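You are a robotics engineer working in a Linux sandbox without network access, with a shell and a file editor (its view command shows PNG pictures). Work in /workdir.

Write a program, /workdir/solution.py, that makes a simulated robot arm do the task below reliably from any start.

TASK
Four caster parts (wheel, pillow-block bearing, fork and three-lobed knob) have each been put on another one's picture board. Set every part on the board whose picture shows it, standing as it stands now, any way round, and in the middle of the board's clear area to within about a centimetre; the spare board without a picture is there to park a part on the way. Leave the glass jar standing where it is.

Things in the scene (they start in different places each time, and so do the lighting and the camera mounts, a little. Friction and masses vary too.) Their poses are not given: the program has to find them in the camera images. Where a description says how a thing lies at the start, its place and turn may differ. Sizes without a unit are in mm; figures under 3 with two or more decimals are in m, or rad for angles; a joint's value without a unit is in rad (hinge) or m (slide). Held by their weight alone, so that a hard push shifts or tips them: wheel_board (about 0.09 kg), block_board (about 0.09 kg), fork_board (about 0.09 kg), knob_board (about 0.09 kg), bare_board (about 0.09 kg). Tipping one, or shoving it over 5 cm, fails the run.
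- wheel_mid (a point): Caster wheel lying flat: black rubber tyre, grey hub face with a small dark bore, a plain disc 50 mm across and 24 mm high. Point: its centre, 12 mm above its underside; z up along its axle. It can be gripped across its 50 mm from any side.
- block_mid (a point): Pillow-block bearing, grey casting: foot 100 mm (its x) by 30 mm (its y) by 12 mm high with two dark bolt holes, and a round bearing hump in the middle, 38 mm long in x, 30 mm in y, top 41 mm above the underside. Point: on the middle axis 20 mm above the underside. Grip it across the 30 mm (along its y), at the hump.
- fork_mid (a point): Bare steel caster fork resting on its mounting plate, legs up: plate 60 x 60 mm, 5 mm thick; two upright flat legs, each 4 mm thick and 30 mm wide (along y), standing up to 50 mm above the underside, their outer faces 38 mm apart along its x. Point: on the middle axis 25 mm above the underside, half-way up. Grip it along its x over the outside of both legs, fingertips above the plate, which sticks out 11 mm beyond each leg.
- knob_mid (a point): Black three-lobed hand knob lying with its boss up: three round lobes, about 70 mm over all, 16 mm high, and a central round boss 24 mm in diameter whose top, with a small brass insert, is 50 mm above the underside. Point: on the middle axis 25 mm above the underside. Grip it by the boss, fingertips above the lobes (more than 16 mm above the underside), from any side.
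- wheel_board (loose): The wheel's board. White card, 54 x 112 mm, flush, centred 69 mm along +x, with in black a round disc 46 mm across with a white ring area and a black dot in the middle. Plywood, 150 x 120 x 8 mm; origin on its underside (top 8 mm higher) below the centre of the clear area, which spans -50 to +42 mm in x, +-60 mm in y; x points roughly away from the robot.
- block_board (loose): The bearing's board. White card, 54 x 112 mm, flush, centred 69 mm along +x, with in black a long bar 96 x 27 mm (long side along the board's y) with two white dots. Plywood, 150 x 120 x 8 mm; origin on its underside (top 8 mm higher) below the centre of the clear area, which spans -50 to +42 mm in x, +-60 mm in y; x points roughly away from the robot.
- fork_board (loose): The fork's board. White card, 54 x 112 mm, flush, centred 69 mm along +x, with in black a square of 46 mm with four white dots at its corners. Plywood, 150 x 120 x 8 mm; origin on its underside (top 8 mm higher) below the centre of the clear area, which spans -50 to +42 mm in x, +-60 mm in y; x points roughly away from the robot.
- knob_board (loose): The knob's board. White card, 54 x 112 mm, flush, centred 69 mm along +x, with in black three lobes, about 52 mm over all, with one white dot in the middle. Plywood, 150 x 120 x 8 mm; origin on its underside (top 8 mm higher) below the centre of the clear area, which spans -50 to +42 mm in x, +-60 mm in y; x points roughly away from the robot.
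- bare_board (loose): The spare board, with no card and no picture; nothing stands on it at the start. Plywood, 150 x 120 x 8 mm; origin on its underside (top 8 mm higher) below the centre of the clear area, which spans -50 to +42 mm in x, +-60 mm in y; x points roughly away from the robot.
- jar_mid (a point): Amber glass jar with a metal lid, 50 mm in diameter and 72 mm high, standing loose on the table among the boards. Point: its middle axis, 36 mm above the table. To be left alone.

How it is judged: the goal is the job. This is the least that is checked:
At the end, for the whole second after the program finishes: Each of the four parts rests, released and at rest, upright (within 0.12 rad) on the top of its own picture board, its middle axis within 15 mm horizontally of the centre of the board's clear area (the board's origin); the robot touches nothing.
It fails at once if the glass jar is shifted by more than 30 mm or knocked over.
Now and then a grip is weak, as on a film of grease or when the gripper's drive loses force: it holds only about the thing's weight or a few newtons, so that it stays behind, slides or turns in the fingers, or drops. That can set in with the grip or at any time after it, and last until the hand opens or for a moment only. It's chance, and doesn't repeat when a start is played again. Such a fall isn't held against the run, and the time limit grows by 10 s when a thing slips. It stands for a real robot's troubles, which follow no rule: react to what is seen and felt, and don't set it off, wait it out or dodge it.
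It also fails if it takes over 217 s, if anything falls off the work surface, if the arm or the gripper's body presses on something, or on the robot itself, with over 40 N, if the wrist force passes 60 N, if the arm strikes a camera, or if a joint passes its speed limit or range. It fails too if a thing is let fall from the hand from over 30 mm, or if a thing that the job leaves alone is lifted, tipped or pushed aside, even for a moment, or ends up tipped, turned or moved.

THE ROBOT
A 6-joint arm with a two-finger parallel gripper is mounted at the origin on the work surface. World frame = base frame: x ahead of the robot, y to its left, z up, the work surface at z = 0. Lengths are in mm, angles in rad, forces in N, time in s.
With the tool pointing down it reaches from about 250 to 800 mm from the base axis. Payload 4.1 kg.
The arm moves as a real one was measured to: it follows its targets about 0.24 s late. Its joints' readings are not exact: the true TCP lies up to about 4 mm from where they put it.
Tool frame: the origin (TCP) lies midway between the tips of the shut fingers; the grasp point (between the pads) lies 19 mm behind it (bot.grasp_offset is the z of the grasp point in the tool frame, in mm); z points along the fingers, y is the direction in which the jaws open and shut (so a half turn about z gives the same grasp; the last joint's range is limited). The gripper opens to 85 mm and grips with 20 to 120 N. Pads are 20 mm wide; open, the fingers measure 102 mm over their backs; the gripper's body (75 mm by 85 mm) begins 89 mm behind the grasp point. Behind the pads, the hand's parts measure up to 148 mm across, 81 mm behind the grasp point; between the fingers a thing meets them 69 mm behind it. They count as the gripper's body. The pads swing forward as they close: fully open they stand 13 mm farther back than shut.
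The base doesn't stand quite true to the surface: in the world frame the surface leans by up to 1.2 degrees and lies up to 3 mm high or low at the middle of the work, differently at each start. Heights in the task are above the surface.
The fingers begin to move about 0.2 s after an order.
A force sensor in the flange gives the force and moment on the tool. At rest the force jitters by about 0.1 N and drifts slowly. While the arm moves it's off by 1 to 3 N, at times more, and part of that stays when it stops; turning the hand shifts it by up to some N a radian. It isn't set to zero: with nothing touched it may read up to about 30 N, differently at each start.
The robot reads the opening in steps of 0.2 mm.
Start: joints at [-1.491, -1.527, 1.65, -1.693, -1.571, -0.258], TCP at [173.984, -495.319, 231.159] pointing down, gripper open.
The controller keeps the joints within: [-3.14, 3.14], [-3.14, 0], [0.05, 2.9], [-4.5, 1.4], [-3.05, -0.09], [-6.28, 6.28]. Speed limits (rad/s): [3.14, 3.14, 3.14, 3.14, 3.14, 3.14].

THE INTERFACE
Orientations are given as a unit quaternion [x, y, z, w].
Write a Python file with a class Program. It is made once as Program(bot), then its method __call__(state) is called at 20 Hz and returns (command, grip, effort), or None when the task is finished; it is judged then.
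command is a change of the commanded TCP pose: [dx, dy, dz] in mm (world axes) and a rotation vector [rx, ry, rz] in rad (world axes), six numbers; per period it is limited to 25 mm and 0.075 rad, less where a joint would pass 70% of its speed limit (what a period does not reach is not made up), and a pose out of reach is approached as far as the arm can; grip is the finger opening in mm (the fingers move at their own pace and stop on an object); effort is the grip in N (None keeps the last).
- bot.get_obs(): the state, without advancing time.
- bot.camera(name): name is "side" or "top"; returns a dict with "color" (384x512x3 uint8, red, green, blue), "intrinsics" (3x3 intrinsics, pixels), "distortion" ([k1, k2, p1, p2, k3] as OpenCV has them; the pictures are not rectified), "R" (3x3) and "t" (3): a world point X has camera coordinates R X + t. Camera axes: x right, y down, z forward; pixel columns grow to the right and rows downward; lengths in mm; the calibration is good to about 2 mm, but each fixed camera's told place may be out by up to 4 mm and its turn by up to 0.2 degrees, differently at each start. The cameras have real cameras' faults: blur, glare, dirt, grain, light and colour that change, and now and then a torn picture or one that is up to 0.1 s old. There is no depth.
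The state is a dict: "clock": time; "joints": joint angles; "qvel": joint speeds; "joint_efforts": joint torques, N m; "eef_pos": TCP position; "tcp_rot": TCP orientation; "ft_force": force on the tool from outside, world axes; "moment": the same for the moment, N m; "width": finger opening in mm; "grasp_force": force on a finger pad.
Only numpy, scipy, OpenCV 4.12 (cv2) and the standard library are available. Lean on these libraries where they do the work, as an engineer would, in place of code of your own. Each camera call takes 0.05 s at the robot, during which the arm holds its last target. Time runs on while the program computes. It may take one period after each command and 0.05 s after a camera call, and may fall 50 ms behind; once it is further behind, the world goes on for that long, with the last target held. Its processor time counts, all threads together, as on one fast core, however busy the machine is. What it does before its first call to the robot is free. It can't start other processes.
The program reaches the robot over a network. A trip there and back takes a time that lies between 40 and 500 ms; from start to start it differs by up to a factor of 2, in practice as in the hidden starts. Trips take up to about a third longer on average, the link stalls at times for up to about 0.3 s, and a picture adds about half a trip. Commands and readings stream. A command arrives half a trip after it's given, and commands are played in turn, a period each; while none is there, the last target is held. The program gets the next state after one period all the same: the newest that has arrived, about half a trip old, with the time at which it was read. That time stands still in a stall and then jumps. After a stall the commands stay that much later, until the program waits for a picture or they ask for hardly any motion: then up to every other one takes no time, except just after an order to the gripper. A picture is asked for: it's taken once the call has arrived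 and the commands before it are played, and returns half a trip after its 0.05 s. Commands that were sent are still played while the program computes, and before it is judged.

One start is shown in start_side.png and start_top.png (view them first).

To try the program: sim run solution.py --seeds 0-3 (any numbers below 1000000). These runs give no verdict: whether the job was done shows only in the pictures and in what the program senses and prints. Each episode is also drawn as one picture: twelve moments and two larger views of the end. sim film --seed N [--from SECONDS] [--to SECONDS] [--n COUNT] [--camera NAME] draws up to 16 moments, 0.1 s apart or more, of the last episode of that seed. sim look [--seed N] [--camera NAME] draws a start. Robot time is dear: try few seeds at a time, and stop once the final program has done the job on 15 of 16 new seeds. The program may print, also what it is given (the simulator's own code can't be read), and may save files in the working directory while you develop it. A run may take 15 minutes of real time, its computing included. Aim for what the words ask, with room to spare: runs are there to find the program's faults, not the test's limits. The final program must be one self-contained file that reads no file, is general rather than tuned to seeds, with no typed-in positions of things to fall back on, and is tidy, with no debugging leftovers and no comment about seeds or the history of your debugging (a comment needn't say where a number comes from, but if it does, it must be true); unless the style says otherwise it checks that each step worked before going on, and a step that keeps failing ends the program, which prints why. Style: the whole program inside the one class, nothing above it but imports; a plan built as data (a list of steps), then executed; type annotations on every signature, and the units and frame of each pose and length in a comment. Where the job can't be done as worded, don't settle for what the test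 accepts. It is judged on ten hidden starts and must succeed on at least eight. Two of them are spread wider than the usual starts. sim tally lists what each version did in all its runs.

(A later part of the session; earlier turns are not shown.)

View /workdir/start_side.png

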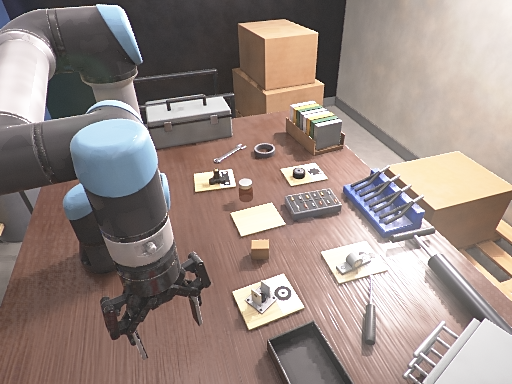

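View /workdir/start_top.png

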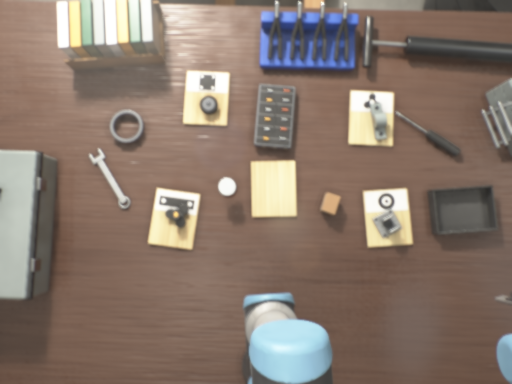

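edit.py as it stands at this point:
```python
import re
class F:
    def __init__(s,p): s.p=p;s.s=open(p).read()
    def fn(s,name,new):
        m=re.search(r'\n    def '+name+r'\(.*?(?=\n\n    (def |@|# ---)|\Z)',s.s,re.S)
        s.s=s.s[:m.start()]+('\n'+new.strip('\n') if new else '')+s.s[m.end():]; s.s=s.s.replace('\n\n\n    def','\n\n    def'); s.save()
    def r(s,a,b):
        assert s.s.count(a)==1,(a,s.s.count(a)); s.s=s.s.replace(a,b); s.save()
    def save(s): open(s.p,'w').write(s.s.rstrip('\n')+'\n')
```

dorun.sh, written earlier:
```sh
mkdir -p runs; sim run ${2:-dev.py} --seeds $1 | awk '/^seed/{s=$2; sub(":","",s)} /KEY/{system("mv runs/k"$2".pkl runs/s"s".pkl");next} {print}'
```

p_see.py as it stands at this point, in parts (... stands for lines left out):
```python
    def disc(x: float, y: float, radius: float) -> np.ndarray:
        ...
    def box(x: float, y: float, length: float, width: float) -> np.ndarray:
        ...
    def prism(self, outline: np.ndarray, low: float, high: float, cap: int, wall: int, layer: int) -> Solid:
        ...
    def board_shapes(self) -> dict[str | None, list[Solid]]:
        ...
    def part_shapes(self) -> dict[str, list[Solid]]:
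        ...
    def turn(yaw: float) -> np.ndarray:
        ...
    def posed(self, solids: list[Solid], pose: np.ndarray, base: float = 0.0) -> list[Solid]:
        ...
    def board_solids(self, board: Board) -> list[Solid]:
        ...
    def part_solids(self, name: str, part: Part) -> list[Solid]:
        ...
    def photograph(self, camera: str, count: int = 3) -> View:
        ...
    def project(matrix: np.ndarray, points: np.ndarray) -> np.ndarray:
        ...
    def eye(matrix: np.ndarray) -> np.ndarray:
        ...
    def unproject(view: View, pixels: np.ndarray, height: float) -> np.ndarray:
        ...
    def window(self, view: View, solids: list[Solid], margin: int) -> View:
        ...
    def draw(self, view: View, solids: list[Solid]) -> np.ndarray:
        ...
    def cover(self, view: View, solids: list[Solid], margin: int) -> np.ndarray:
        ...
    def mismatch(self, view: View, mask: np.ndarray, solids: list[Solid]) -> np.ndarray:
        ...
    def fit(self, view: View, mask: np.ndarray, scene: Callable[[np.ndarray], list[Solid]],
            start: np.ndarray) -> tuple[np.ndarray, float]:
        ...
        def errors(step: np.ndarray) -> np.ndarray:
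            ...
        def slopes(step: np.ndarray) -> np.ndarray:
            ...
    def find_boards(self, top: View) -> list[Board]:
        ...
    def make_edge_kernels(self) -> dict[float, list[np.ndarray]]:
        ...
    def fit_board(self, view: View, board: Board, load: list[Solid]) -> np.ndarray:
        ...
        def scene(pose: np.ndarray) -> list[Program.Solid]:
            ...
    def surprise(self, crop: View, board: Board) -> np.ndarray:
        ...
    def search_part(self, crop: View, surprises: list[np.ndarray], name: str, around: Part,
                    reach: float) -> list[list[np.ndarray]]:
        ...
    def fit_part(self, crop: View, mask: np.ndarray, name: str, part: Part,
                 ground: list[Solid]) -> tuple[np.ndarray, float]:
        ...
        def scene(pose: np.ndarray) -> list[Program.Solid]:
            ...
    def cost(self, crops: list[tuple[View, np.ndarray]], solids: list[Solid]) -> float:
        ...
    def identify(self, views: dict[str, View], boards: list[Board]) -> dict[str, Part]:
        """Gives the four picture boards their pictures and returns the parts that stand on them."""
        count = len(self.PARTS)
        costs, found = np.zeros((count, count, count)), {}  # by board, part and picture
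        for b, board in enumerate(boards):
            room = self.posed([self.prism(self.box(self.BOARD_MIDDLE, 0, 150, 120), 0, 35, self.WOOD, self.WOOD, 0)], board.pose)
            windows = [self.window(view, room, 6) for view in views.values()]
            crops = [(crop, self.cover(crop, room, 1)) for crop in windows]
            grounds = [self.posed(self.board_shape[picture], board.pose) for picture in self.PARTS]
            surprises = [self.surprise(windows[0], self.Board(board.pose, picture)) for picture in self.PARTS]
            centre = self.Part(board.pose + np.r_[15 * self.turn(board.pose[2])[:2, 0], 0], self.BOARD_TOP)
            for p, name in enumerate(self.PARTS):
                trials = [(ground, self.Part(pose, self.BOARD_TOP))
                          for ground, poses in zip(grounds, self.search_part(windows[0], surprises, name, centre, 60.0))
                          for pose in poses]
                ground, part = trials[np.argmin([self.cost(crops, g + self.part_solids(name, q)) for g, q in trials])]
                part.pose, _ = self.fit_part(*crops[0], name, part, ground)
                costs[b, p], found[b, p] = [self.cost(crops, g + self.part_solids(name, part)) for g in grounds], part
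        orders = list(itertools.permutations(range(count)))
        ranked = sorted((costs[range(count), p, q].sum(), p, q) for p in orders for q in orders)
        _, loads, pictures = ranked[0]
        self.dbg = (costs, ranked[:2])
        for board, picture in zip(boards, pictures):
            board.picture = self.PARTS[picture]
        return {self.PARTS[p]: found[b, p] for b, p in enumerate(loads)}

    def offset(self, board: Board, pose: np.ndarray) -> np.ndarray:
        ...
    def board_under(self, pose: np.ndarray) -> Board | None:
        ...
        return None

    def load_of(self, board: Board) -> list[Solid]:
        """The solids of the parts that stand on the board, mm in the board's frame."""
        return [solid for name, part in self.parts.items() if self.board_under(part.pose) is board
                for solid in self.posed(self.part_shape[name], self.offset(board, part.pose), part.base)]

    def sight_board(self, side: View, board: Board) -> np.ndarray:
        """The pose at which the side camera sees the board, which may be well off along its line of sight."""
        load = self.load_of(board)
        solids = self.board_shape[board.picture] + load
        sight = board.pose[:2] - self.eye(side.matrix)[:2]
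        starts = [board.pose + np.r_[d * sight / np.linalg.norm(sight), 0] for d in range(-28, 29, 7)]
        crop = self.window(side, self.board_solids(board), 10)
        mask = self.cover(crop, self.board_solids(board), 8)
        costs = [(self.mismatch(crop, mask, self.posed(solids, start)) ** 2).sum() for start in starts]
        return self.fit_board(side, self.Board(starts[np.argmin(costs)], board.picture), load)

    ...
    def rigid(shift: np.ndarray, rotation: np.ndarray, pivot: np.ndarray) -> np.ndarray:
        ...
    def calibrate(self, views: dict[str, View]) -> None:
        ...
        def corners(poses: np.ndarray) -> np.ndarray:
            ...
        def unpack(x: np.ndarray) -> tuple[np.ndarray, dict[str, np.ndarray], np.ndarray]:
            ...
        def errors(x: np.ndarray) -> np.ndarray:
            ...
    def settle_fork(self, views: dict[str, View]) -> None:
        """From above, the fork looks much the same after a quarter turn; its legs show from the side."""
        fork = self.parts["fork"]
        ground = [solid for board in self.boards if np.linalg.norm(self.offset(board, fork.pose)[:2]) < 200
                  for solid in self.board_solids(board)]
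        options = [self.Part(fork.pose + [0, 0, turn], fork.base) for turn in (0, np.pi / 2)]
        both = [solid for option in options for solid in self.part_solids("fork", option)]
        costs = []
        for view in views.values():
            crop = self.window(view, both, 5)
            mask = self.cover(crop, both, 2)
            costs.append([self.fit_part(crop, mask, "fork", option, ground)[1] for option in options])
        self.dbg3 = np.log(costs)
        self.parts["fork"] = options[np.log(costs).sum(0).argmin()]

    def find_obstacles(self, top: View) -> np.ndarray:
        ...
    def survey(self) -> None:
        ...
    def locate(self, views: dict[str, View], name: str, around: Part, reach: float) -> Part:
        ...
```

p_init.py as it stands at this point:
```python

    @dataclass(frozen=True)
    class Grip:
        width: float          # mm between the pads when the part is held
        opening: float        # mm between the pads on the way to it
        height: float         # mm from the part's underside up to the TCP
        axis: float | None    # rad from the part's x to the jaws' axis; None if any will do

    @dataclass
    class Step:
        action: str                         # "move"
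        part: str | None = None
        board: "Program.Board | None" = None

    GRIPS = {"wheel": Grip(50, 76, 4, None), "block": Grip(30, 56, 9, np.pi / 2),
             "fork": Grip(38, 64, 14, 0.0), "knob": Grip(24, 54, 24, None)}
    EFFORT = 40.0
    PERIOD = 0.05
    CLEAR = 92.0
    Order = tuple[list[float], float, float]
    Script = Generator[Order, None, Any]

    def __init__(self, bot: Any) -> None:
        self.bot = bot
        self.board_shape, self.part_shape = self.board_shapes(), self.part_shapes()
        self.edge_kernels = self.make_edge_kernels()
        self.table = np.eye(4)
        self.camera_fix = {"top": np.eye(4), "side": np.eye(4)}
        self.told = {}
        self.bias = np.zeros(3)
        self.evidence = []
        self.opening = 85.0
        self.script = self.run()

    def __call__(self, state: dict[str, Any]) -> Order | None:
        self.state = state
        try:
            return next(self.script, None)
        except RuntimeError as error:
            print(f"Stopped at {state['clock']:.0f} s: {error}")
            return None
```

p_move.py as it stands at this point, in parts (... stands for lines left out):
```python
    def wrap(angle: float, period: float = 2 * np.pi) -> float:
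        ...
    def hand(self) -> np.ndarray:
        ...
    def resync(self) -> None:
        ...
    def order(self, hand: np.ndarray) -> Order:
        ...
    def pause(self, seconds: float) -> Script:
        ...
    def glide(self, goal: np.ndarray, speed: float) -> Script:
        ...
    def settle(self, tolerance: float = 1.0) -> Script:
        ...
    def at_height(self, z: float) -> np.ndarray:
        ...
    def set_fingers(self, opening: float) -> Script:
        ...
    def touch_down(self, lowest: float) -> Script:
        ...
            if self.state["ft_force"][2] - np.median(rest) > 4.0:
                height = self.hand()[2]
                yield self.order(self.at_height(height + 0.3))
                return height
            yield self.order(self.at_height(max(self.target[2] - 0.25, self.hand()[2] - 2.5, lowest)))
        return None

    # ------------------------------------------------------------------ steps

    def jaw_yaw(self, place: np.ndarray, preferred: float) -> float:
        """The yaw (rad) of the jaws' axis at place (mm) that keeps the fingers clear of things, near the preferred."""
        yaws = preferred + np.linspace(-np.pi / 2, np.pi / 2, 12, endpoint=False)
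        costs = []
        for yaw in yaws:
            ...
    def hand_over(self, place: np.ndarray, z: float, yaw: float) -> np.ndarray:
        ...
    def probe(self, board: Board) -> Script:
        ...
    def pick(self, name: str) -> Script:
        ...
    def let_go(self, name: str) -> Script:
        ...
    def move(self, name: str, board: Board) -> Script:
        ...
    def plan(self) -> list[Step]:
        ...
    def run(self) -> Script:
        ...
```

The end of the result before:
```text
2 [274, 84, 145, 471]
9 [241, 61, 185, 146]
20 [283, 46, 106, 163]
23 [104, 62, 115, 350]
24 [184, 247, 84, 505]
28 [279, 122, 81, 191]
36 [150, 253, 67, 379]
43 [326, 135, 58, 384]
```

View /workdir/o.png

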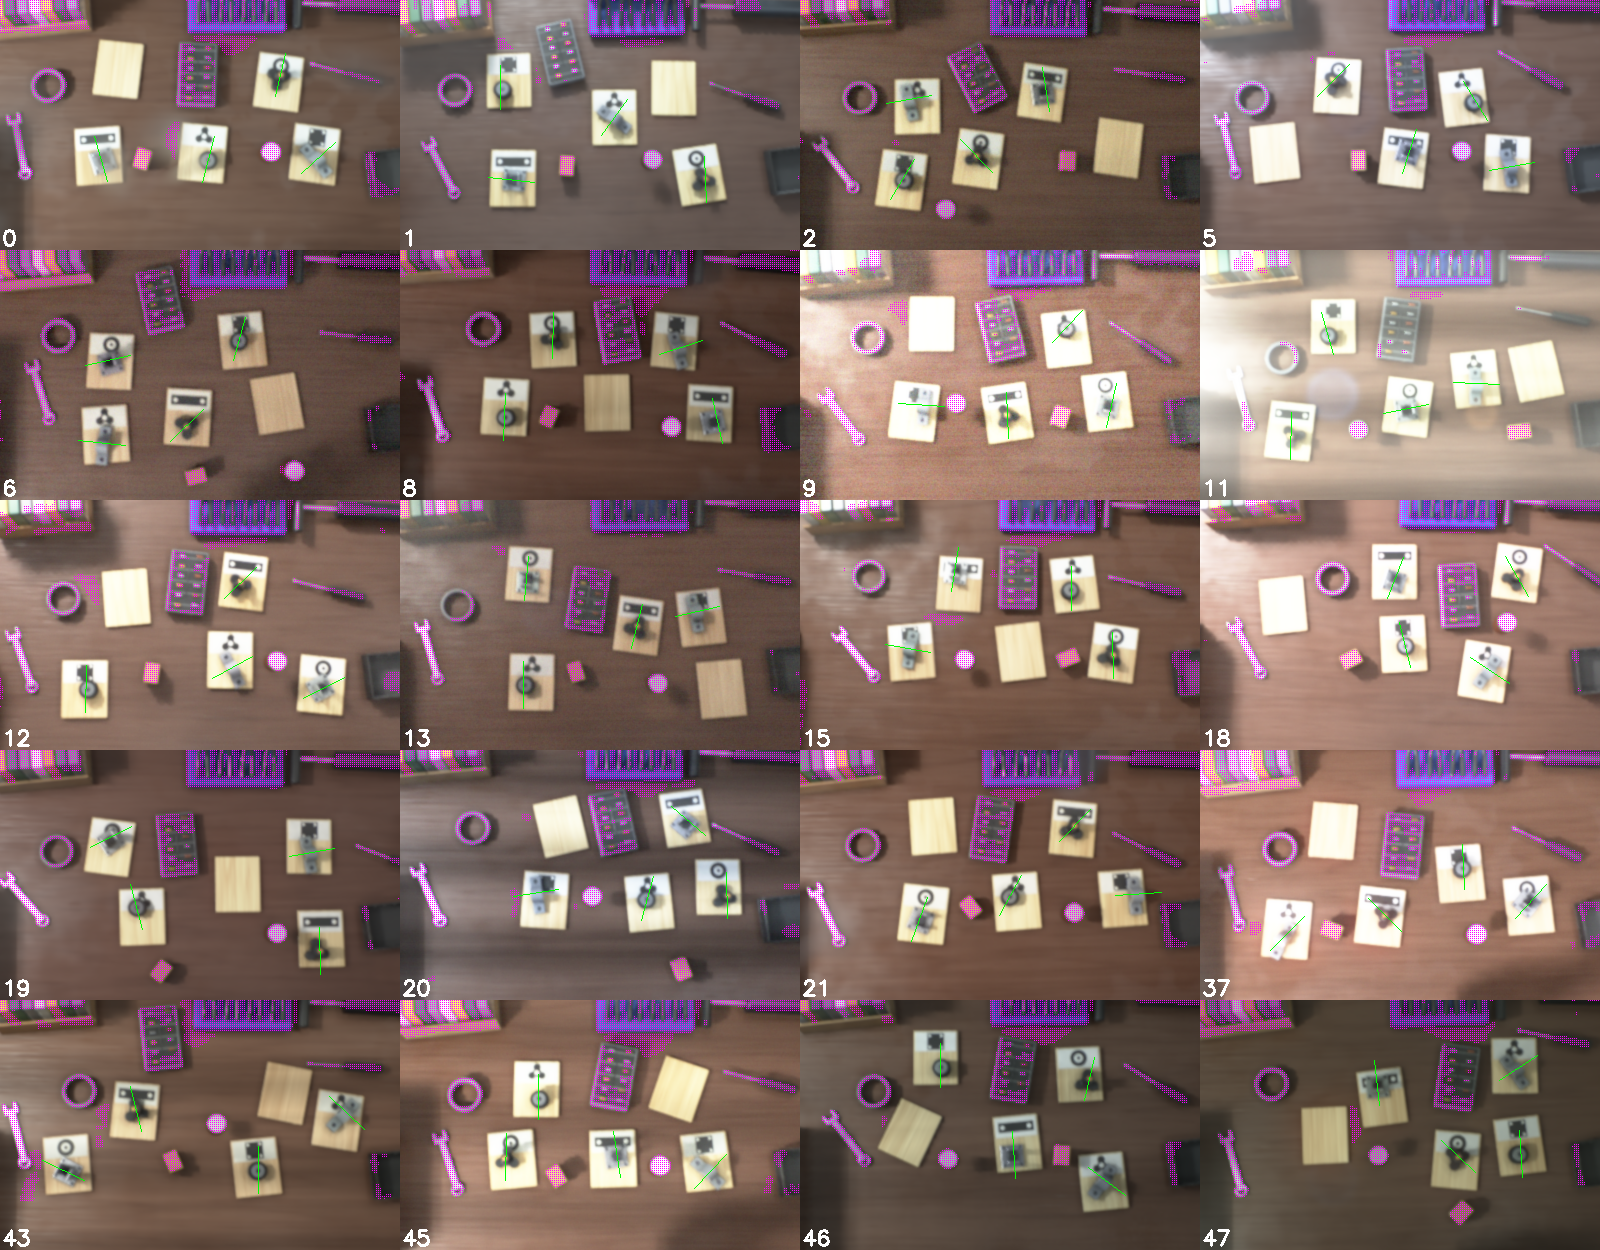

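```bash
cd /workdir; python3 - <<'E'
from edit import F
f=F('p_see.py')
f.fn('surprise','''
    def surprise(self, crop: View, ground: list[Solid], off_board: float) -> np.ndarray:
        """Per pixel, the squared difference from the empty ground, weighted by off_board beside the boards."""
        shares = self.draw(crop, ground)
        colours = np.tile(np.median(crop.image, axis=(0, 1)), (self.MATERIALS, 1))
        for material, rank in ((self.TABLE, 50), (self.WOOD, 60), (self.CARD, 70), (self.INK, 20)):
            seen = crop.image[shares[..., material] > 0.7]
            if len(seen):
                colours[material] = np.percentile(seen, rank, axis=0)
        drawn, table = shares @ colours, shares[..., self.TABLE]
        shade = np.clip((crop.image / (drawn + 1)).max(2), 1 - 0.4 * (shares[..., self.WOOD] + table), 1)[..., None]
        error = (crop.image - drawn * (0.3 + 0.7 * shade)) @ self.COLOUR_MIX.T
        return (error ** 2).sum(2) * ((1 - table - shares[..., self.EDGE]) ** 2 + off_board * table ** 2)
''')
f.r("self.surprise(windows[0], self.Board(board.pose, picture)) for picture in self.PARTS]","self.surprise(windows[0], ground, 0.0) for ground in grounds]")
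f.r('''        ground = [solid for board in self.boards if np.linalg.norm(self.offset(board, fork.pose)[:2]) < 200
                  for solid in self.board_solids(board)]
''','''        ground = self.ground_near(fork.pose, "fork")
''')
f.r('''    def sight_board(''','''    def ground_near(self, pose: np.ndarray, but: str) -> list[Solid]:
        """The solids of the boards and parts around pose, leaving out the part named but."""
        things = [(board.pose, self.board_solids(board)) for board in self.boards]
        things += [(part.pose, self.part_solids(name, part)) for name, part in self.parts.items() if name != but]
        return [solid for at, solids in things if np.linalg.norm(at[:2] - pose[:2]) < 220 for solid in solids]

    def sight_board(''')
f.fn('locate','''
    def locate(self, views: dict[str, View], name: str, guess: np.ndarray) -> tuple[Part, float]:
        """The part, sought around the guessed pose, and the share of the mismatch around it that it explains."""
        def standing(pose: np.ndarray) -> Program.Part:
            return self.Part(pose, self.BOARD_TOP if self.board_under(pose) else 0.0)

        ground = self.ground_near(guess, name)
        room = self.posed([self.prism(self.disc(0, 0, 85), 0, 30, self.WOOD, self.WOOD, 0)], guess)
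        crop = self.window(views["top"], room, 8)
        mask = self.cover(crop, room, 4)
        poses = self.search_part(crop, [self.surprise(crop, ground, 1.0)], name, standing(guess), 40.0)[0]
        trials = [standing(pose) for pose in [guess, *poses]]
        part = trials[np.argmin([self.cost([(crop, mask)], ground + self.part_solids(name, q)) for q in trials])]
        part = standing(self.fit_part(crop, mask, name, part, ground)[0])
        solids = self.part_solids(name, part)
        close = self.cover(crop, solids, 2)[mask]
        left, whole = ((self.mismatch(crop, mask, scene)[close] ** 2).sum() for scene in (ground + solids, ground))
        return part, 1 - left / whole

    def changed_places(self, top: View) -> list[np.ndarray]:
        """Poses of the three part-sized spots that have changed most since the last look."""
        change = np.log((top.image + 20) / (self.views["top"].image + 20))
        change = np.linalg.norm(change - cv2.blur(change, (61, 61)), axis=2)
        score = cv2.GaussianBlur(np.minimum(change, 0.5), (0, 0), 6)
        pixels = np.argwhere((score == cv2.dilate(score, np.ones((25, 25), np.uint8))))
        places = self.unproject(top, pixels[np.argsort(-score[tuple(pixels.T)]), ::-1], 20.0)
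        reach = np.linalg.norm(places, axis=1)
        return [np.r_[place, 0] for place in places[(reach > 240) & (reach < 820) & (places[:, 0] > 180)][:3]]

    def reread_pictures(self, top: View) -> None:
        """Corrects the picture of any board whose card, with no part over it now, plainly shows another."""
        pictured = [board for board in self.boards if board.picture]
        for board in pictured:
            if self.load_of(board):
                continue
            crop = self.window(top, self.board_solids(board), 2)
            crops = [(crop, self.cover(crop, self.board_solids(board), 1))]
            costs = [self.cost(crops, self.posed(self.board_shape[other.picture], board.pose)) for other in pictured]
            if min(costs) < costs[pictured.index(board)] - 0.3:
                other = pictured[np.argmin(costs)]
                self.log("SWAP", board.picture, other.picture)
                board.picture, other.picture = other.picture, board.picture
''')
f=F('p_head.py')
f.r("    @dataclass\n    class Board:","    @dataclass(eq=False)\n    class Board:")
f=F('p_move.py')
f.s=f.s[:f.s.index("    # ------------------------------------------------------------------ steps")]+'''    def while_holding(self, name: str, script: Script, least_force: float = 0.0) -> Script:
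        """Runs the script while the part is between the fingers with least_force (N); returns whether it lasted."""
        for order in script:
            yield order
            if self.state["width"] < self.GRIPS[name].width - 8 or self.state["grasp_force"] < least_force:
                self.log("LOST", name, self.state["width"], self.state["grasp_force"], self.hand())
                return False
        return True

    # ------------------------------------------------------------------ steps

    def crowding(self, pose: np.ndarray, name: str) -> float:
        """How closely things other than the named part stand to open fingers at pose, the jaws along its yaw."""
        others = [self.disc(*part.pose[:2], 35) for other, part in self.parts.items() if other != name]
        local = np.abs((np.vstack([self.obstacles, *others]) - pose[:2]) @ self.turn(pose[2])[:2, :2])
        return np.exp(-np.linalg.norm(np.maximum(local - [70, 20], 0), axis=1) / 10).sum()

    def roomiest(self, pose: np.ndarray, name: str) -> np.ndarray:
        """The pose, turned no further than it takes to give the fingers room."""
        turns = np.linspace(-np.pi / 2, np.pi / 2, 12, endpoint=False)
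        return pose + [0, 0, turns[np.argmin([self.crowding(pose + [0, 0, t], name) + t ** 2 for t in turns])]]

    def grip_pose(self, name: str) -> np.ndarray:
        """Where to grip the part; the yaw is that of the jaws' axis."""
        pose, axis = self.parts[name].pose, self.GRIPS[name].axis
        return self.roomiest(np.r_[pose[:2], 0], name) if axis is None else pose + [0, 0, axis]

    def hand_over(self, pose: np.ndarray, z: float) -> np.ndarray:
        """The hand that puts the TCP z mm above a pose seen by the cameras, the jaws along its yaw either way."""
        neutral = np.arctan2(pose[1], pose[0]) + self.wrist
        return np.r_[np.r_[pose[:2], z] + self.bias, neutral + self.wrap(pose[2] - neutral, np.pi)]

    def probe(self, step: Step) -> Script:
        """Touches the board with the shut fingers, which tells the arm's error in height."""
        self.opening = 0.0
        yield from self.glide(self.hand_over(self.roomiest(step.board.pose, ""), self.TRAVEL), 450.0)
        yield from self.settle(5.0)
        yield from self.glide(self.at_height(self.BOARD_TOP + 10), 200.0)
        height = yield from self.touch_down(self.BOARD_TOP - 14)
        if height is None:
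            raise RuntimeError("the spare board is not where it was seen")
        self.bias[2] = height - self.BOARD_TOP
        self.log("probe", self.bias[2])
        yield from self.glide(self.at_height(self.TRAVEL), 250.0)

    def pick(self, step: Step) -> Script:
        """Grips the part and lifts it; returns what went wrong, if anything."""
        name, part, grip, pose = step.part, self.parts[step.part], self.GRIPS[step.part], self.grip_pose(step.part)
        tight = self.crowding(pose, name) > 3.0
        self.opening = grip.width + (20 if tight else 32)
        self.hold = self.Hold(grip.height + (grip.spare if tight else 0), self.bias[:2].copy(), pose[2])
        yield from self.glide(self.hand_over(pose, self.TRAVEL), 450.0)
        yield from self.settle(5.0)
        level = part.base + self.hold.height + self.bias[2]
        yield from self.glide(self.at_height(level), 150.0)
        yield from self.settle()
        yield from self.set_fingers(0.0)
        self.hold.yaw = self.target[3]
        self.log("grip", name, self.state["width"], self.state["grasp_force"], "tight" if tight else "")
        if abs(self.state["width"] + 2 - grip.width) > 4.5:
            return f"the fingers shut to {self.state['width']:.0f} mm on the {name}, not {grip.width:.0f}"
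        if not (yield from self.while_holding(name, self.glide(self.at_height(self.CLEAR + self.hold.height + self.bias[2]), 120.0))):
            return f"the {name} slipped out as it was lifted"
        return None

    def place(self, step: Step) -> Script:
        """Carries the part to the board and lowers it until it stands; returns what went wrong, if anything."""
        name, hold = step.part, self.hold
        level = self.BOARD_TOP + hold.height + self.bias[2]
        over = self.hand_over(self.roomiest(step.board.pose, name), self.CLEAR + hold.height)
        for script in (self.glide(over, 300.0), self.settle(5.0), self.glide(np.r_[over[:2], level + 5, over[3]], 100.0)):
            if not (yield from self.while_holding(name, script)):
                return f"the {name} slipped out on the way"
        height = yield from self.touch_down(level - 7)
        self.log("down", None if height is None else height - level, self.state["width"])
        if height is None:
            return f"the {name} was not felt to land"
        hold.turn = over[3] - hold.yaw
        return None

    def release(self, step: Step) -> Script:
        """Opens the fingers and rises clear."""
        self.left_at = self.hand()[:2] - self.bias[:2]
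        yield from self.set_fingers(self.GRIPS[step.part].width + 22)
        yield from self.glide(self.at_height(self.TRAVEL), 200.0)

    def check(self, step: Step) -> Script:
        """Moves out of the cameras' way and finds the part; returns what is wrong with its place, if anything."""
        name, hold, before = step.part, self.hold, self.parts[step.part].pose
        yield from self.glide(self.lookout, 500.0)
        yield from self.settle(25.0)
        views = {"top": self.photograph("top")}
        part, score = self.locate(views, name, np.r_[self.left_at, before[2] + (hold.turn or 0.0)])
        self.log("score", score)
        if hold.turn is None or score < 0.5:
            found = [self.locate(views, name, guess) for guess in [before, *self.changed_places(views["top"])]]
            found.append((part, score))
            self.log("search", *[(p.pose.round(), round(float(s), 2)) for p, s in found])
            part, score = found[np.argmax([s for _, s in found])]
        self.parts[name] = part
        for board in {self.board_under(before), self.board_under(part.pose), step.board} - {None}:
            board.pose = self.fit_board(views["top"], board, self.load_of(board))
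        miss = part.pose[:2] - step.board.pose[:2]
        if name == "fork" and (hold.turn is None or abs(self.wrap(part.pose[2] - before[2] - hold.turn, np.pi)) > 0.3):
            views["side"] = self.photograph("side")
            self.settle_fork(views)
        self.reread_pictures(views["top"])
        self.views = views
        if hold.turn is not None and np.linalg.norm(miss) < 20:
            self.learn_bias(hold, miss)
        self.log("placed", name, miss, "bias", self.bias)
        yield from self.pause(self.PERIOD)

    def learn_bias(self, hold: Hold, miss: np.ndarray) -> None:
        """Updates the offset from cameras to arm with the miss (mm, table frame) of a part just set down.

        The jaws centre a part along their axis, while across it the part keeps the arm's error at the pick.
        """
        effect = np.eye(2) - np.outer(self.turn(hold.yaw + hold.turn)[:2, 1], self.turn(hold.yaw)[:2, 1])
        self.evidence.append((effect, effect @ hold.bias - miss))
        effects, sums = zip(*self.evidence, (0.4 * np.eye(2), np.zeros(2)))
        self.bias[:2] = np.linalg.lstsq(np.vstack(effects), np.concatenate(sums))[0]

    # ------------------------------------------------------------------ the plan

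    def plan(self) -> list[Step]:
        """The steps that bring every part to its board, by way of the spare where parts block each other."""
        homes = {board.picture: board for board in self.boards}
        where = {name: part.pose for name, part in self.parts.items()}

        def blocks(name: str, board: Program.Board) -> bool:
            under = self.board_under(where[name])
            return under is board or (under is None and np.linalg.norm(where[name][:2] - board.pose[:2]) < 115)

        astray = [name for name in ("block", "fork", "wheel", "knob")
                  if np.linalg.norm(where[name][:2] - homes[name].pose[:2]) > self.TOLERANCE]
        steps = []
        while astray:
            blockers = {name: [other for other in where if other != name and blocks(other, homes[name])] for name in astray}
            ready = [name for name in astray if not blockers[name]]
            if ready:
                name = ready[np.argmin([blocks(name, homes[name]) for name in ready])]
                board = homes[name]
                astray.remove(name)
            else:
                choice = [name for name in astray if any(name in others for others in blockers.values())]
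                name = choice[np.argmin([self.crowding(self.grip_pose(name), name) > 3.0 for name in choice])]
                board = homes[None]
            where[name] = board.pose
            steps += [self.Step(action, name, board) for action in ("pick", "place", "release", "check")]
        return steps

    def run(self) -> Script:
        self.survey()
        self.log("survey", self.dbg2[0][:3], self.dbg2[1], self.dbg[1][1][0] - self.dbg[1][0][0], self.dbg3[:, 1] - self.dbg3[:, 0])
        self.target = np.zeros(4)
        self.resync()
        self.lookout = self.target
        self.wrist = self.target[3] - np.arctan2(self.target[1], self.target[0])
        steps = [self.Step("probe", "", next(b for b in self.boards if b.picture is None))] + self.plan()
        while steps:
            step = steps.pop(0)
            trouble = yield from getattr(self, step.action)(step)
            if trouble:
                print(trouble)
                steps = [self.Step(action, step.part, step.board) for action in ("release", "check")]
            elif step.action == "check":
                steps = self.plan()
'''
f.save()
f=F('p_init.py')
f.r("        opening: float        # mm between the pads on the way to it\n","")
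f.r("        axis:","        spare: float          # mm higher that it can be gripped where room is tight\n        axis:")
f.r('''    GRIPS = {"wheel": Grip(50, 76, 4, None), "block": Grip(30, 56, 9, np.pi / 2),
             "fork": Grip(38, 64, 14, 0.0), "knob": Grip(24, 54, 24, None)}
    EFFORT = 40.0''','''    @dataclass
    class Hold:
        """How the last part was taken."""
        height: float               # mm from the part's underside up to the TCP
        bias: np.ndarray            # the offset from cameras to arm that was used, x and y in mm, table frame
        yaw: float                  # of the jaws' axis at the pick, rad, table frame
        turn: float | None = None   # rad that the hand turned before it set the part down; None if it didn't

    GRIPS = {"wheel": Grip(50, 2, 3, None), "block": Grip(30, 8, 11, np.pi / 2),
             "fork": Grip(38, 12, 10, 0.0), "knob": Grip(24, 22, 4, None)}
    TRAVEL = 110.0
    TOLERANCE = 8.0
    EFFORT = 25.0''')
E
cat p_head.py p_init.py p_see.py p_move.py > per.py; cat per.py p_dev.py > dev.py; time bash dorun.sh 2-9
```

```text
seed 2: stopped at 54.22 s: the force at the wrist passed 60 N (54.22 s, 5.88 s of it while the program computed)
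  peaks (forces smoothed over 0.04 s; joint_speed as a share of its limit): {'wrist_N': 60.28, 'joint_speed': 0.41}
  printed:
    0.0 survey [-0.1  1.  -0.9] 5.46 0.45 [0.3 0.5]
    13.3 probe -2.11
    18.1 grip fork 37.06 26.61 
    24.6 down 1.21 37.06
    27.7 score 0.88002396
    27.7 placed fork [4.2 1.8] bias [-3.7  0.1 -2.1]
    35.6 grip block 28.9 25.85 tight
    43.2 down -0.43 28.9
    47.0 score 0.49685675
    47.0 search (array([632., 247.,   2.]), -4.35) (array([632., 247.,   2.]), -4.34) (array([620., -87.,   2.]), 0.5) (array([228., 611.,  -0.]), 0.59) (array([620., -87.,  -2.]), 0.5)
    47.0 placed block [-392.9  698.5] bias [-3.7  0.1 -2.1]
seed 3: stopped at 217.01 s: out of time (217.01 s, 21.01 s of it while the program computed)
  peaks (forces smoothed over 0.04 s; joint_speed as a share of its limit): {'wrist_N': 23.27, 'joint_speed': 0.44}
  printed:
    0.0 survey [-0.5 -0.2 -0.7] 6.57 0.79 [0.4 0.8]
    13.6 probe -2.16
    19.5 grip block 28.9 26.5 
    26.8 down 1.0 28.9
    30.5 score 0.3997088
    30.5 search (array([ 662., -115.,    3.]), -12.62) (array([ 651., -107.,    3.]), -11.8) (array([512.,  43.,   2.]), 0.36) (array([ 174., -651.,    2.]), 0.63) (array([512.,  43.,   2.]), 0.4)
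    30.5 placed block [-340.6 -696.5] bias [ 0.   0.  -2.2]
    36.4 grip knob 22.1 26.4 
    41.9 down 2.71 22.1
    45.5 score 0.7201619
    45.5 placed knob [-0.8 -1.2] bias [ 0.7  0.1 -2.2]
    50.2 grip block 0.0 0.0 
    the fingers shut to 0 mm on the block, not 30
    53.0 score 0.5216
    53.0 search (array([ 172., -664.,    2.]), 0.52) (array([ 427., -541.,    0.]), 0.51) (array([ 417., -476.,    0.]), 0.58) (array([220., 603.,  -0.]), 0.53) (array([ 172., -664.,    2.]), 0.52)
    53.0 placed block [ -28.8 -252.4] bias [ 0.7  0.1 -2.2]
    59.3 grip block 0.85 0.0 tight
    the fingers shut to 1 mm on the block, not 30
    63.1 score 0.6418103
    63.1 search (array([ 418., -467.,    0.]), 0.64) (array([ 429., -543.,    0.]), 0.49) (array([ 420., -480.,   -0.]), 0.58) (array([220., 603.,  -0.]), 0.53) (array([ 418., -467.,    0.]), 0.64)
    63.1 placed block [ -27.4 -243.4] bias [ 0.7  0.1 -2.2]
    69.3 grip block 0.17 0.0 tight
    the fingers shut to 0 mm on the block, not 30
    72.9 score 0.7162155
    72.9 search (array([ 417., -462.,    0.]), 0.7) (array([ 432., -547.,    1.]), 0.52) (array([ 419., -472.,   -0.]), 0.58) (array([ 418., -535.,    3.]), 0.66) (array([ 417., -462.,    0.]), 0.72)
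    72.9 placed block [ -28.7 -238.8] bias [ 0.7  0.1 -2.2]
    78.7 grip block 0.17 0.0 tight
    the fingers shut to 0 mm on the block, not 30
    82.2 score 0.7189822
    82.2 search (array([ 417., -462.,    0.]), 0.72) (array([ 435., -536.,    1.]), 0.52) (array([ 420., -471.,    3.]), 0.59) (array([302., 577.,   0.]), -0.09) (array([ 417., -462.,    0.]), 0.72)
    82.2 placed block [ -29.  -238.4] bias [ 0.7  0.1 -2.2]
    88.3 grip block 0.17 0.0 tight
    the fingers shut to 0 mm on the block, not 30
    91.9 score 0.7361139
    91.9 search (array([ 417., -461.,    0.]), 0.74) (array([ 428., -548.,    0.]), 0.51) (array([218., 600.,  -0.]), 0.54) (array([ 413., -461.,    0.]), 0.73) (array([ 417., -461.,    0.]), 0.74)
    91.9 placed block [ -28.9 -238.2] bias [ 0.7  0.1 -2.2]
    97.9 grip block 0.85 0.0 tight
    the fingers shut to 1 mm on the block, not 30
    101.4 score 0.72571623
    101.4 search (array([ 417., -461.,    0.]), 0.73) (array([ 427., -541.,    0.]), 0.52) (array([ 419., -461.,    0.]), 0.73) (array([220., 602.,  -0.]), 0.52) (array([ 417., -461.,    0.]), 0.73)
    101.4 placed block [ -28.9 -238.2] bias [ 0.7  0.1 -2.2]
    107.0 grip block 0.34 0.0 tight
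    the fingers shut to 0 mm on the block, not 30
    110.5 score 0.72975695
    110.5 search (array([ 417., -461.,    0.]), 0.73) (array([ 427., -538.,    0.]), 0.55) (array([227., 578.,   0.]), -0.04) (array([ 421., -480.,    3.]), 0.58) (array([ 417., -461.,    0.]), 0.73)
    110.5 placed block [ -28.9 -238.2] bias [ 0.7  0.1 -2.2]
    116.4 grip block 0.0 0.0 tight
    the fingers shut to 0 mm on the block, not 30
    120.0 score 0.73432875
    120.0 search (array([ 417., -461.,    0.]), 0.73) (array([ 429., -539.,    0.]), 0.52) (array([ 420., -482.,    3.]), 0.56) (array([222., 603.,  -0.]), 0.51) (array([ 417., -461.,    0.]), 0.73)
    120.0 placed block [ -28.9 -238.2] bias [ 0.7  0.1 -2.2]
    125.8 grip block 0.17 0.0 tight
    the fingers shut to 0 mm on the block, not 30
    129.2 score 0.7245586
    129.2 search (array([ 417., -461.,    0.]), 0.72) (array([ 424., -541.,   -0.]), 0.51) (array([220., 603.,  -0.]), 0.52) (array([297., 576.,   0.]), -0.19) (array([ 417., -461.,    0.]), 0.72)
    129.2 placed block [ -28.9 -238.2] bias [ 0.7  0.1 -2.2]
    135.0 grip block 0.34 0.0 tight
    the fingers shut to 0 mm on the block, not 30
    138.4 score 0.7327602
    138.4 search (array([ 417., -461.,    0.]), 0.73) (array([ 428., -557.,    0.]), 0.55) (array([ 420., -553.,   -0.]), 0.55) (array([ 417., -474.,    0.]), 0.59) (array([ 417., -461.,    0.]), 0.73)
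    138.4 placed block [ -28.9 -238.2] bias [ 0.7  0.1 -2.2]
    144.2 grip block 0.17 0.0 tight
    the fingers shut to 0 mm on the block, not 30
    147.7 score 0.7276628
    147.7 search (array([ 417., -461.,    0.]), 0.73) (array([ 418., -538.,    3.]), 0.6) (array([ 427., -536.,    0.]), 0.56) (array([ 420., -478.,    0.]), 0.57) (array([ 417., -461.,    0.]), 0.73)
    147.7 placed block [ -28.9 -238.2] bias [ 0.7  0.1 -2.2]
    153.5 grip block 0.34 0.0 tight
    the fingers shut to 0 mm on the block, not 30
    156.9 score 0.7334247
    156.9 search (array([ 417., -461.,    0.]), 0.73) (array([ 427., -541.,   -0.]), 0.51) (array([ 418., -479.,    3.]), 0.58) (array([307., 576.,   0.]), -0.15) (array([ 417., -461.,    0.]), 0.73)
    156.9 placed block [ -28.9 -238.2] bias [ 0.7  0.1 -2.2]
    162.8 grip block 0.51 0.0 tight
    the fingers shut to 1 mm on the block, not 30
    166.3 score 0.7307973
    166.3 search (array([ 417., -461.,    0.]), 0.73) (array([ 429., -548.,    1.]), 0.52) (array([ 419., -479.,    3.]), 0.56) (array([ 418., -532.,    3.]), 0.68) (array([ 417., -461.,    0.]), 0.73)
    166.3 placed block [ -28.9 -238.2] bias [ 0.7  0.1 -2.2]
    172.3 grip block 0.51 0.0 tight
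    the fingers shut to 1 mm on the block, not 30
    175.7 score 0.72910047
    175.7 search (array([ 417., -461.,    0.]), 0.73) (array([ 417., -476.,    0.]), 0.58) (array([ 430., -558.,    0.]), 0.59) (array([ 419., -541.,    0.]), 0.59) (array([ 417., -461.,    0.]), 0.73)
    175.7 placed block [ -28.9 -238.2] bias [ 0.7  0.1 -2.2]
    181.6 grip block 0.85 0.0 tight
    the fingers shut to 1 mm on the block, not 30
    185.1 score 0.7338511
    185.1 search (array([ 417., -461.,    0.]), 0.73) (array([ 431., -557.,    0.]), 0.59) (array([307., 604.,   0.]), 0.69) (array([ 422., -481.,    3.]), 0.55) (array([ 417., -461.,    0.]), 0.73)
    185.1 placed block [ -28.9 -238.2] bias [ 0.7  0.1 -2.2]
    191.0 grip block 0.51 0.0 tight
    the fingers shut to 1 mm on the block, not 30
    194.5 score 0.73496205
    194.5 search (array([ 417., -461.,    0.]), 0.74) (array([ 427., -532.,    0.]), 0.6) (array([ 419., -482.,    3.]), 0.57) (array([323., 574.,   0.]), -0.18) (array([ 417., -461.,    0.]), 0.73)
    194.5 placed block [ -28.9 -238.2] bias [ 0.7  0.1 -2.2]
    200.2 grip block 0.17 0.0 tight
    the fingers shut to 0 mm on the block, not 30
    203.7 score 0.73261243
    203.7 search (array([ 417., -461.,    0.]), 0.73) (array([ 420., -477.,    3.]), 0.57) (array([ 427., -538.,    0.]), 0.53) (array([321., 606.,   0.]), 0.69) (array([ 417., -461.,    0.]), 0.73)
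    203.7 placed block [ -28.9 -238.2] bias [ 0.7  0.1 -2.2]
    209.6 grip block 0.85 0.0 tight
    the fingers shut to 1 mm on the block, not 30
    213.1 score 0.73544395
    213.1 search (array([ 417., -461.,    0.]), 0.74) (array([ 427., -541.,   -0.]), 0.51) (array([ 419., -478.,    3.]), 0.59) (array([320., 607.,   0.]), 0.68) (array([ 417., -461.,    0.]), 0.74)
    213.1 placed block [ -28.9 -238.2] bias [ 0.7  0.1 -2.2]
seed 4: stopped at 54.98 s: the force at the wrist passed 60 N (54.98 s, 6.12 s of it while the program computed)
  peaks (forces smoothed over 0.04 s; joint_speed as a share of its limit): {'wrist_N': 63.6, 'joint_speed': 0.4}
  printed:
    0.0 survey [ 0.2 -0.3  0.5] 6.58 0.64 [0.2 0.3]
    14.7 probe 0.71
    20.5 grip block 28.9 25.75 
    29.0 down -1.11 28.9
    34.4 score 0.32031894
    34.4 search (array([ 487., -234.,    2.]), -2.33) (array([ 472., -244.,    2.]), -6.35) (array([629., 291.,   1.]), 0.3) (array([ 383., -573.,    1.]), 0.61) (array([629., 291.,   1.]), 0.32)
    34.4 placed block [-249.2 -861. ] bias [0.  0.  0.7]
    41.2 grip knob 22.1 26.69 
    48.5 down -4.4 23.46
    51.3 score 0.7655146
    51.3 placed knob [-3.7 -2.6] bias [ 3.1 -0.1  0.7]
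seed 5: stopped at 60.10 s: the force at the wrist passed 60 N (60.1 s, 6.16 s of it while the program computed)
  peaks (forces smoothed over 0.04 s; joint_speed as a share of its limit): {'wrist_N': 67.44, 'joint_speed': 0.39}
  printed:
    0.0 survey [-0.2  1.6 -0.3] 3.72 0.46 [0.1 0.5]
    14.9 probe -2.54
    20.8 grip block 28.9 26.34 
    29.7 down -1.58 28.9
    34.9 score 0.48625767
    34.9 search (array([ 439., -263.,    2.]), -2.26) (array([ 434., -262.,    2.]), -1.68) (array([443., 354.,   2.]), 0.48) (array([321., 672.,  -0.]), 0.85) (array([443., 354.,   2.]), 0.49)
    34.9 placed block [-125.8  315.8] bias [ 0.   0.  -2.5]
    42.5 grip fork 37.06 27.99 
    50.6 down 1.38 37.06
    53.5 score 0.6756274
    53.5 placed fork [-1.6 -2.7] bias [ 1.3  1.1 -2.5]
seed 6: stopped at 237.01 s: out of time (237.01 s, 18.66 s of it while the program computed)
  peaks (forces smoothed over 0.04 s; joint_speed as a share of its limit): {'wrist_N': 55.97, 'joint_speed': 0.33}
  printed:
    0.0 survey [0.8 0.5 0.4] 4.08 0.69 [0.3 0.1]
    12.6 probe 1.39
    18.1 grip block 28.9 25.85 
    25.9 down 0.9 28.9
    29.1 score 0.5987599
    29.1 placed block [-0.5  3.4] bias [-0.1 -3.   1.4]
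    36.7 grip knob 22.27 25.91 
    43.2 down 0.01 22.27
    48.4 score 0.68632823
    48.4 placed knob [-2.3 -0.9] bias [ 1.1 -4.   1.4]
    54.6 grip block 29.75 7.69 
    55.5 LOST block 21.76 0.0 [ 456.5 -188.5   53.    -3. ]
    the block slipped out as it was lifted
    57.9 score 0.5817244
    57.9 search (array([ 456., -184.,    2.]), 0.58) (array([ 423., -559.,    3.]), 0.56) (array([473., 598.,   0.]), 0.39) (array([261., 583.,  -0.]), 0.27) (array([ 456., -184.,    2.]), 0.58)
    57.9 placed block [  39.1 -238.3] bias [ 1.1 -4.   1.4]
    64.6 grip block 28.9 25.27 
    72.4 down 3.6 28.39
    77.2 score 0.39529693
    77.2 search (array([ 456., -184.,    2.]), -59.47) (array([418.,  46.,   1.]), 0.34) (array([ 471., -264.,    0.]), -5.14) (array([ 421., -568.,    0.]), 0.64) (array([418.,  47.,   1.]), 0.4)
    77.2 placed block [   4.6 -623.1] bias [ 1.1 -4.   1.4]
    84.2 grip block 9.86 23.61 tight
    the fingers shut to 10 mm on the block, not 30
    87.8 score 0.6333926
    87.8 search (array([ 420., -570.,    0.]), 0.62) (array([ 418., -569.,   -0.]), 0.67) (array([431., 596.,   0.]), 0.26) (array([ 420., -461.,    0.]), 0.64) (array([ 421., -572.,    0.]), 0.63)
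    87.8 placed block [   1.5 -624.5] bias [ 1.1 -4.   1.4]
    94.5 grip block 7.82 24.48 tight
    the fingers shut to 8 mm on the block, not 30
    97.9 score 0.6431934
    97.9 search (array([ 418., -569.,   -0.]), 0.64) (array([ 427., -567.,    0.]), 0.58) (array([490., 610.,   1.]), 0.32) (array([323., 604.,   3.]), 0.53) (array([ 419., -572.,    0.]), 0.64)
    97.9 placed block [   2.5 -627.8] bias [ 1.1 -4.   1.4]
    104.6 grip block 3.74 28.06 tight
    the fingers shut to 4 mm on the block, not 30
    108.2 score 0.6577283
    108.2 search (array([ 419., -572.,    0.]), 0.65) (array([ 408., -569.,   -0.]), 0.68) (array([284., 579.,  -0.]), 0.14) (array([487., 607.,   0.]), 0.45) (array([ 420., -574.,    0.]), 0.66)
    108.2 placed block [  -9.1 -624.1] bias [ 1.1 -4.   1.4]
    114.5 grip block 12.92 25.41 tight
    the fingers shut to 13 mm on the block, not 30
    117.8 score 0.6734532
    117.8 search (array([ 413., -568.,   -0.]), 0.67) (array([ 420., -567.,    0.]), 0.61) (array([486., 606.,   0.]), 0.49) (array([ 409., -469.,    0.]), 0.58) (array([ 414., -569.,   -0.]), 0.67)
    117.8 placed block [  -2.3 -624.4] bias [ 1.1 -4.   1.4]
    124.4 grip block 9.86 25.05 tight
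    the fingers shut to 10 mm on the block, not 30
    127.8 score 0.6763927
    127.8 search (array([ 416., -569.,   -0.]), 0.66) (array([ 419., -573.,    0.]), 0.67) (array([273., 601.,   0.]), 0.45) (array([435., 597.,   0.]), 0.32) (array([ 418., -572.,    0.]), 0.68)
    127.8 placed block [   1.4 -627. ] bias [ 1.1 -4.   1.4]
    134.5 grip block 4.59 25.19 tight
    the fingers shut to 5 mm on the block, not 30
    138.0 score 0.65763426
    138.0 search (array([ 418., -572.,    0.]), 0.67) (array([ 420., -559.,   -0.]), 0.57) (array([379., 605.,  -0.]), 0.45) (array([482., 606.,   0.]), 0.53) (array([ 419., -573.,    0.]), 0.66)
    138.0 placed block [   1.5 -627. ] bias [ 1.1 -4.   1.4]
    144.6 grip block 4.59 25.19 tight
    the fingers shut to 5 mm on the block, not 30
    148.3 score 0.6849052
    148.3 search (array([ 418., -572.,    0.]), 0.68) (array([ 412., -570.,   -0.]), 0.7) (array([429., 604.,  -0.]), 0.37) (array([ 410., -466.,    0.]), 0.61) (array([ 418., -573.,    0.]), 0.68)
    148.3 placed block [  -4.3 -625.3] bias [ 1.1 -4.   1.4]
    154.8 grip block 8.67 24.96 tight
    the fingers shut to 9 mm on the block, not 30
    158.2 score 0.6550743
    158.2 search (array([ 414., -569.,   -0.]), 0.66) (array([ 413., -569.,   -0.]), 0.67) (array([371., 605.,  -0.]), 0.52) (array([ 409., -465.,    0.]), 0.6) (array([ 415., -571.,   -0.]), 0.66)
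    158.2 placed block [  -4.  -624.6] bias [ 1.1 -4.   1.4]
    164.7 grip block 9.86 25.08 tight
    the fingers shut to 10 mm on the block, not 30
    168.1 score 0.67134917
    168.1 search (array([ 415., -569.,   -0.]), 0.66) (array([ 414., -566.,    3.]), 0.68) (array([478., 603.,   0.]), 0.51) (array([279., 578.,  -0.]), 0.09) (array([ 416., -571.,   -0.]), 0.67)
    168.1 placed block [  -3.  -621.3] bias [ 1.1 -4.   1.4]
    174.3 grip block 17.68 25.68 tight
    the fingers shut to 18 mm on the block, not 30
    177.5 score 0.6329584
    177.5 search (array([ 415., -568.,    3.]), 0.66) (array([ 421., -567.,    0.]), 0.63) (array([ 407., -476.,    3.]), 0.55) (array([250., 595.,   3.]), 0.34) (array([ 422., -569.,    0.]), 0.63)
    177.5 placed block [  -1.4 -623. ] bias [ 1.1 -4.   1.4]
    184.0 grip block 12.41 25.34 tight
    the fingers shut to 12 mm on the block, not 30
    187.5 score 0.6637813
    187.5 search (array([ 416., -568.,    3.]), 0.66) (array([ 413., -541.,    3.]), 0.49) (array([477., 605.,   0.]), 0.48) (array([403., 603.,  -0.]), 0.44) (array([ 417., -570.,    3.]), 0.66)
    187.5 placed block [   0.2 -625.2] bias [ 1.1 -4.   1.4]
    194.1 grip block 7.48 24.64 tight
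    the fingers shut to 7 mm on the block, not 30
    197.7 score 0.66019654
    197.7 search (array([ 417., -570.,    3.]), 0.68) (array([ 418., -570.,   -0.]), 0.68) (array([479., 606.,   0.]), 0.5) (array([371., 604.,   0.]), 0.48) (array([ 419., -569.,   -0.]), 0.66)
    197.7 placed block [   1.6 -624.9] bias [ 1.1 -4.   1.4]
    204.3 grip block 6.8 24.45 tight
    the fingers shut to 7 mm on the block, not 30
    207.8 score 0.6813734
    207.8 search (array([ 418., -570.,   -0.]), 0.67) (array([ 413., -547.,    3.]), 0.47) (array([476., 605.,   0.]), 0.52) (array([ 411., -463.,    0.]), 0.63) (array([ 419., -573.,    0.]), 0.68)
    207.8 placed block [   1.8 -628.6] bias [ 1.1 -4.   1.4]
    214.4 grip block 3.57 29.18 tight
    the fingers shut to 4 mm on the block, not 30
    218.1 score 0.6730259
    218.1 search (array([ 419., -573.,    0.]), 0.67) (array([ 414., -569.,   -0.]), 0.67) (array([494., 613.,   1.]), 0.29) (array([266., 581.,  -0.]), 0.27) (array([ 420., -574.,    0.]), 0.67)
    218.1 placed block [   3.2 -629.3] bias [ 1.1 -4.   1.4]
    224.7 grip block 3.23 28.29 tight
    the fingers shut to 3 mm on the block, not 30
    228.4 score 0.68624
    228.4 search (array([ 420., -573.,    0.]), 0.68) (array([ 419., -573.,    0.]), 0.68) (array([429., 604.,  -0.]), 0.42) (array([480., 606.,   0.]), 0.51) (array([ 420., -574.,    0.]), 0.69)
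    228.4 placed block [   3.3 -629.5] bias [ 1.1 -4.   1.4]
    235.0 grip block 3.23 28.14 tight
    the fingers shut to 3 mm on the block, not 30
seed 7: stopped at 116.76 s: the force at the wrist passed 60 N (116.76 s, 8.57 s of it while the program computed)
  peaks (forces smoothed over 0.04 s; joint_speed as a share of its limit): {'wrist_N': 63.6, 'joint_speed': 0.54}
  printed:
    0.0 survey [-0.1  1.2 -0.6] 4.17 0.87 [0.3 0.7]
    14.1 probe 0.17
    19.4 grip block 28.9 26.14 
    26.4 down 0.18 28.9
    31.3 score 0.37866038
    31.3 search (array([645., 260.,   0.]), -2.75) (array([635., 253.,   1.]), -3.25) (array([419., -22.,   1.]), 0.38) (array([ 173., -642.,    2.]), 0.19) (array([419., -22.,   1.]), 0.38)
    31.3 placed block [-2.3  6.2] bias [ 2.7 -3.1  0.2]
    39.5 grip knob 22.27 26.04 
    46.0 down 0.15 22.27
    51.0 score 0.6137849
    51.0 placed knob [-1.8  2.7] bias [ 3.6 -2.3  0.2]
    58.4 grip block 28.9 25.96 
    65.6 down 0.29 28.9
    70.8 score 0.05198419
    70.8 search (array([458., -15.,   3.]), -7.02) (array([435., -16.,   3.]), -7.44) (array([375., 309.,   2.]), 0.05) (array([678., 271.,   0.]), -8.39) (array([375., 309.,   2.]), 0.05)
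    70.8 placed block [ -0.8 -17.3] bias [ 3.4 -2.3  0.2]
    79.1 grip block 28.73 25.41 
    84.3 down 0.33 28.73
    89.6 score 0.33466995
    89.6 search (array([372., 350.,   2.]), 0.32) (array([372., 352.,   2.]), 0.34) (array([374., 318.,   2.]), 0.3) (array([671., 270.,   0.]), -6.52) (array([372., 352.,   2.]), 0.33)
    89.6 placed block [-3.8 26.2] bias [ 3.4 -2.3  0.2]
    97.9 grip block 28.9 26.02 
    103.2 down 0.36 28.9
    108.5 score 0.035478354
    108.5 search (array([375., 315.,   2.]), -0.06) (array([375., 315.,   2.]), -0.08) (array([281., 670.,   0.]), 0.78) (array([495., 671.,   3.]), 0.81) (array([374., 323.,   2.]), 0.04)
    108.5 placed block [119.  345.5] bias [ 3.4 -2.3  0.2]
seed 8: stopped at 49.81 s: the force at the wrist passed 60 N (49.81 s, 5.63 s of it while the program computed)
  peaks (forces smoothed over 0.04 s; joint_speed as a share of its limit): {'wrist_N': 61.1, 'joint_speed': 0.44}
  printed:
    0.0 survey [-0.2  0.   0.2] 6.21 0.71 [0.2 0.9]
    13.1 probe -0.18
    18.9 grip block 28.73 26.64 
    25.9 down 1.07 28.9
    29.7 score 0.56107616
    29.7 placed block [-0.4 -0.9] bias [ 0.4  0.4 -0.2]
    34.8 grip fork 37.06 27.33 
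    35.7 LOST fork 28.56 0.0 [ 429.4 -290.3   60.9   -2.9]
    the fork slipped out as it was lifted
    37.7 score 0.8365327
    37.7 search (array([ 429., -291.,    0.]), 0.84) (array([615., -91.,   1.]), 0.11) (array([636., 134.,   2.]), -2.12) (array([301., 697.,   2.]), 0.86) (array([ 429., -291.,    0.]), 0.84)
    37.7 placed fork [-320.5  880.2] bias [ 0.4  0.4 -0.2]
    45.6 grip block 28.9 25.6 
seed 9: stopped at 90.19 s: the force at the wrist passed 60 N (90.19 s, 7.68 s of it while the program computed)
  peaks (forces smoothed over 0.04 s; joint_speed as a share of its limit): {'wrist_N': 67.44, 'joint_speed': 0.48}
  printed:
    0.0 survey [-0.  -0.2  0.7] 4.01 0.18 [0.4 0.5]
    15.1 probe -3.44
    22.2 grip fork 37.06 27.36 
    31.4 down -2.99 37.06
    36.5 score 0.19825935
    36.5 search (array([ 454., -260.,    3.]), 0.01) (array([ 458., -262.,    0.]), 0.06) (array([674., 216.,   3.]), 0.19) (array([ 445., -525.,    2.]), 0.43) (array([674., 216.,   3.]), 0.2)
    36.5 placed fork [-231.  -738.2] bias [ 0.   0.  -3.4]
    44.8 grip wheel 47.94 26.08 
    52.5 down 2.58 47.94
    55.3 score 0.51331913
    55.3 placed wheel [-0.8  8.6] bias [ 0.3 -4.3 -3.4]
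    62.3 grip knob 22.27 25.53 
    71.1 down -0.27 22.27
    74.8 score 0.28561127
    74.8 search (array([437.,  12.,   0.]), 0.02) (array([435.,   9.,   0.]), 0.06) (array([ 622., -162.,    2.]), 0.28) (array([285., 619.,   2.]), 0.44) (array([ 622., -162.,    2.]), 0.29)
    74.8 placed knob [-338.1  777.9] bias [ 0.3 -4.3 -3.4]
    81.7 grip block 43.18 23.84 tight
    the fingers shut to 43 mm on the block, not 30
    85.9 score 0.29332304
    85.9 search (array([476., 188.,   2.]), 0.4) (array([ 387., -485.,    1.]), 0.58) (array([273., 606.,  -0.]), 0.47) (array([ 394., -568.,    3.]), 0.55) (array([475., 234.,   1.]), 0.29)
    85.9 placed block [ -38.2 -493.4] bias [ 0.3 -4.3 -3.4]
seed 2 drawn, picture: /workdir/pics/film_62_2.png
seed 3 drawn, picture: /workdir/pics/film_62_3.png
seed 4 drawn, picture: /workdir/pics/film_62_4.png
seed 5 drawn, picture: /workdir/pics/film_62_5.png
seed 6 drawn, picture: /workdir/pics/film_62_6.png
seed 7 drawn, picture: /workdir/pics/film_62_7.png
seed 8 drawn, picture: /workdir/pics/film_62_8.png
seed 9 drawn, picture: /workdir/pics/film_62_9.png
8 run

real	5m3.371s
user	0m0.036s
sys	0m0.009s
```

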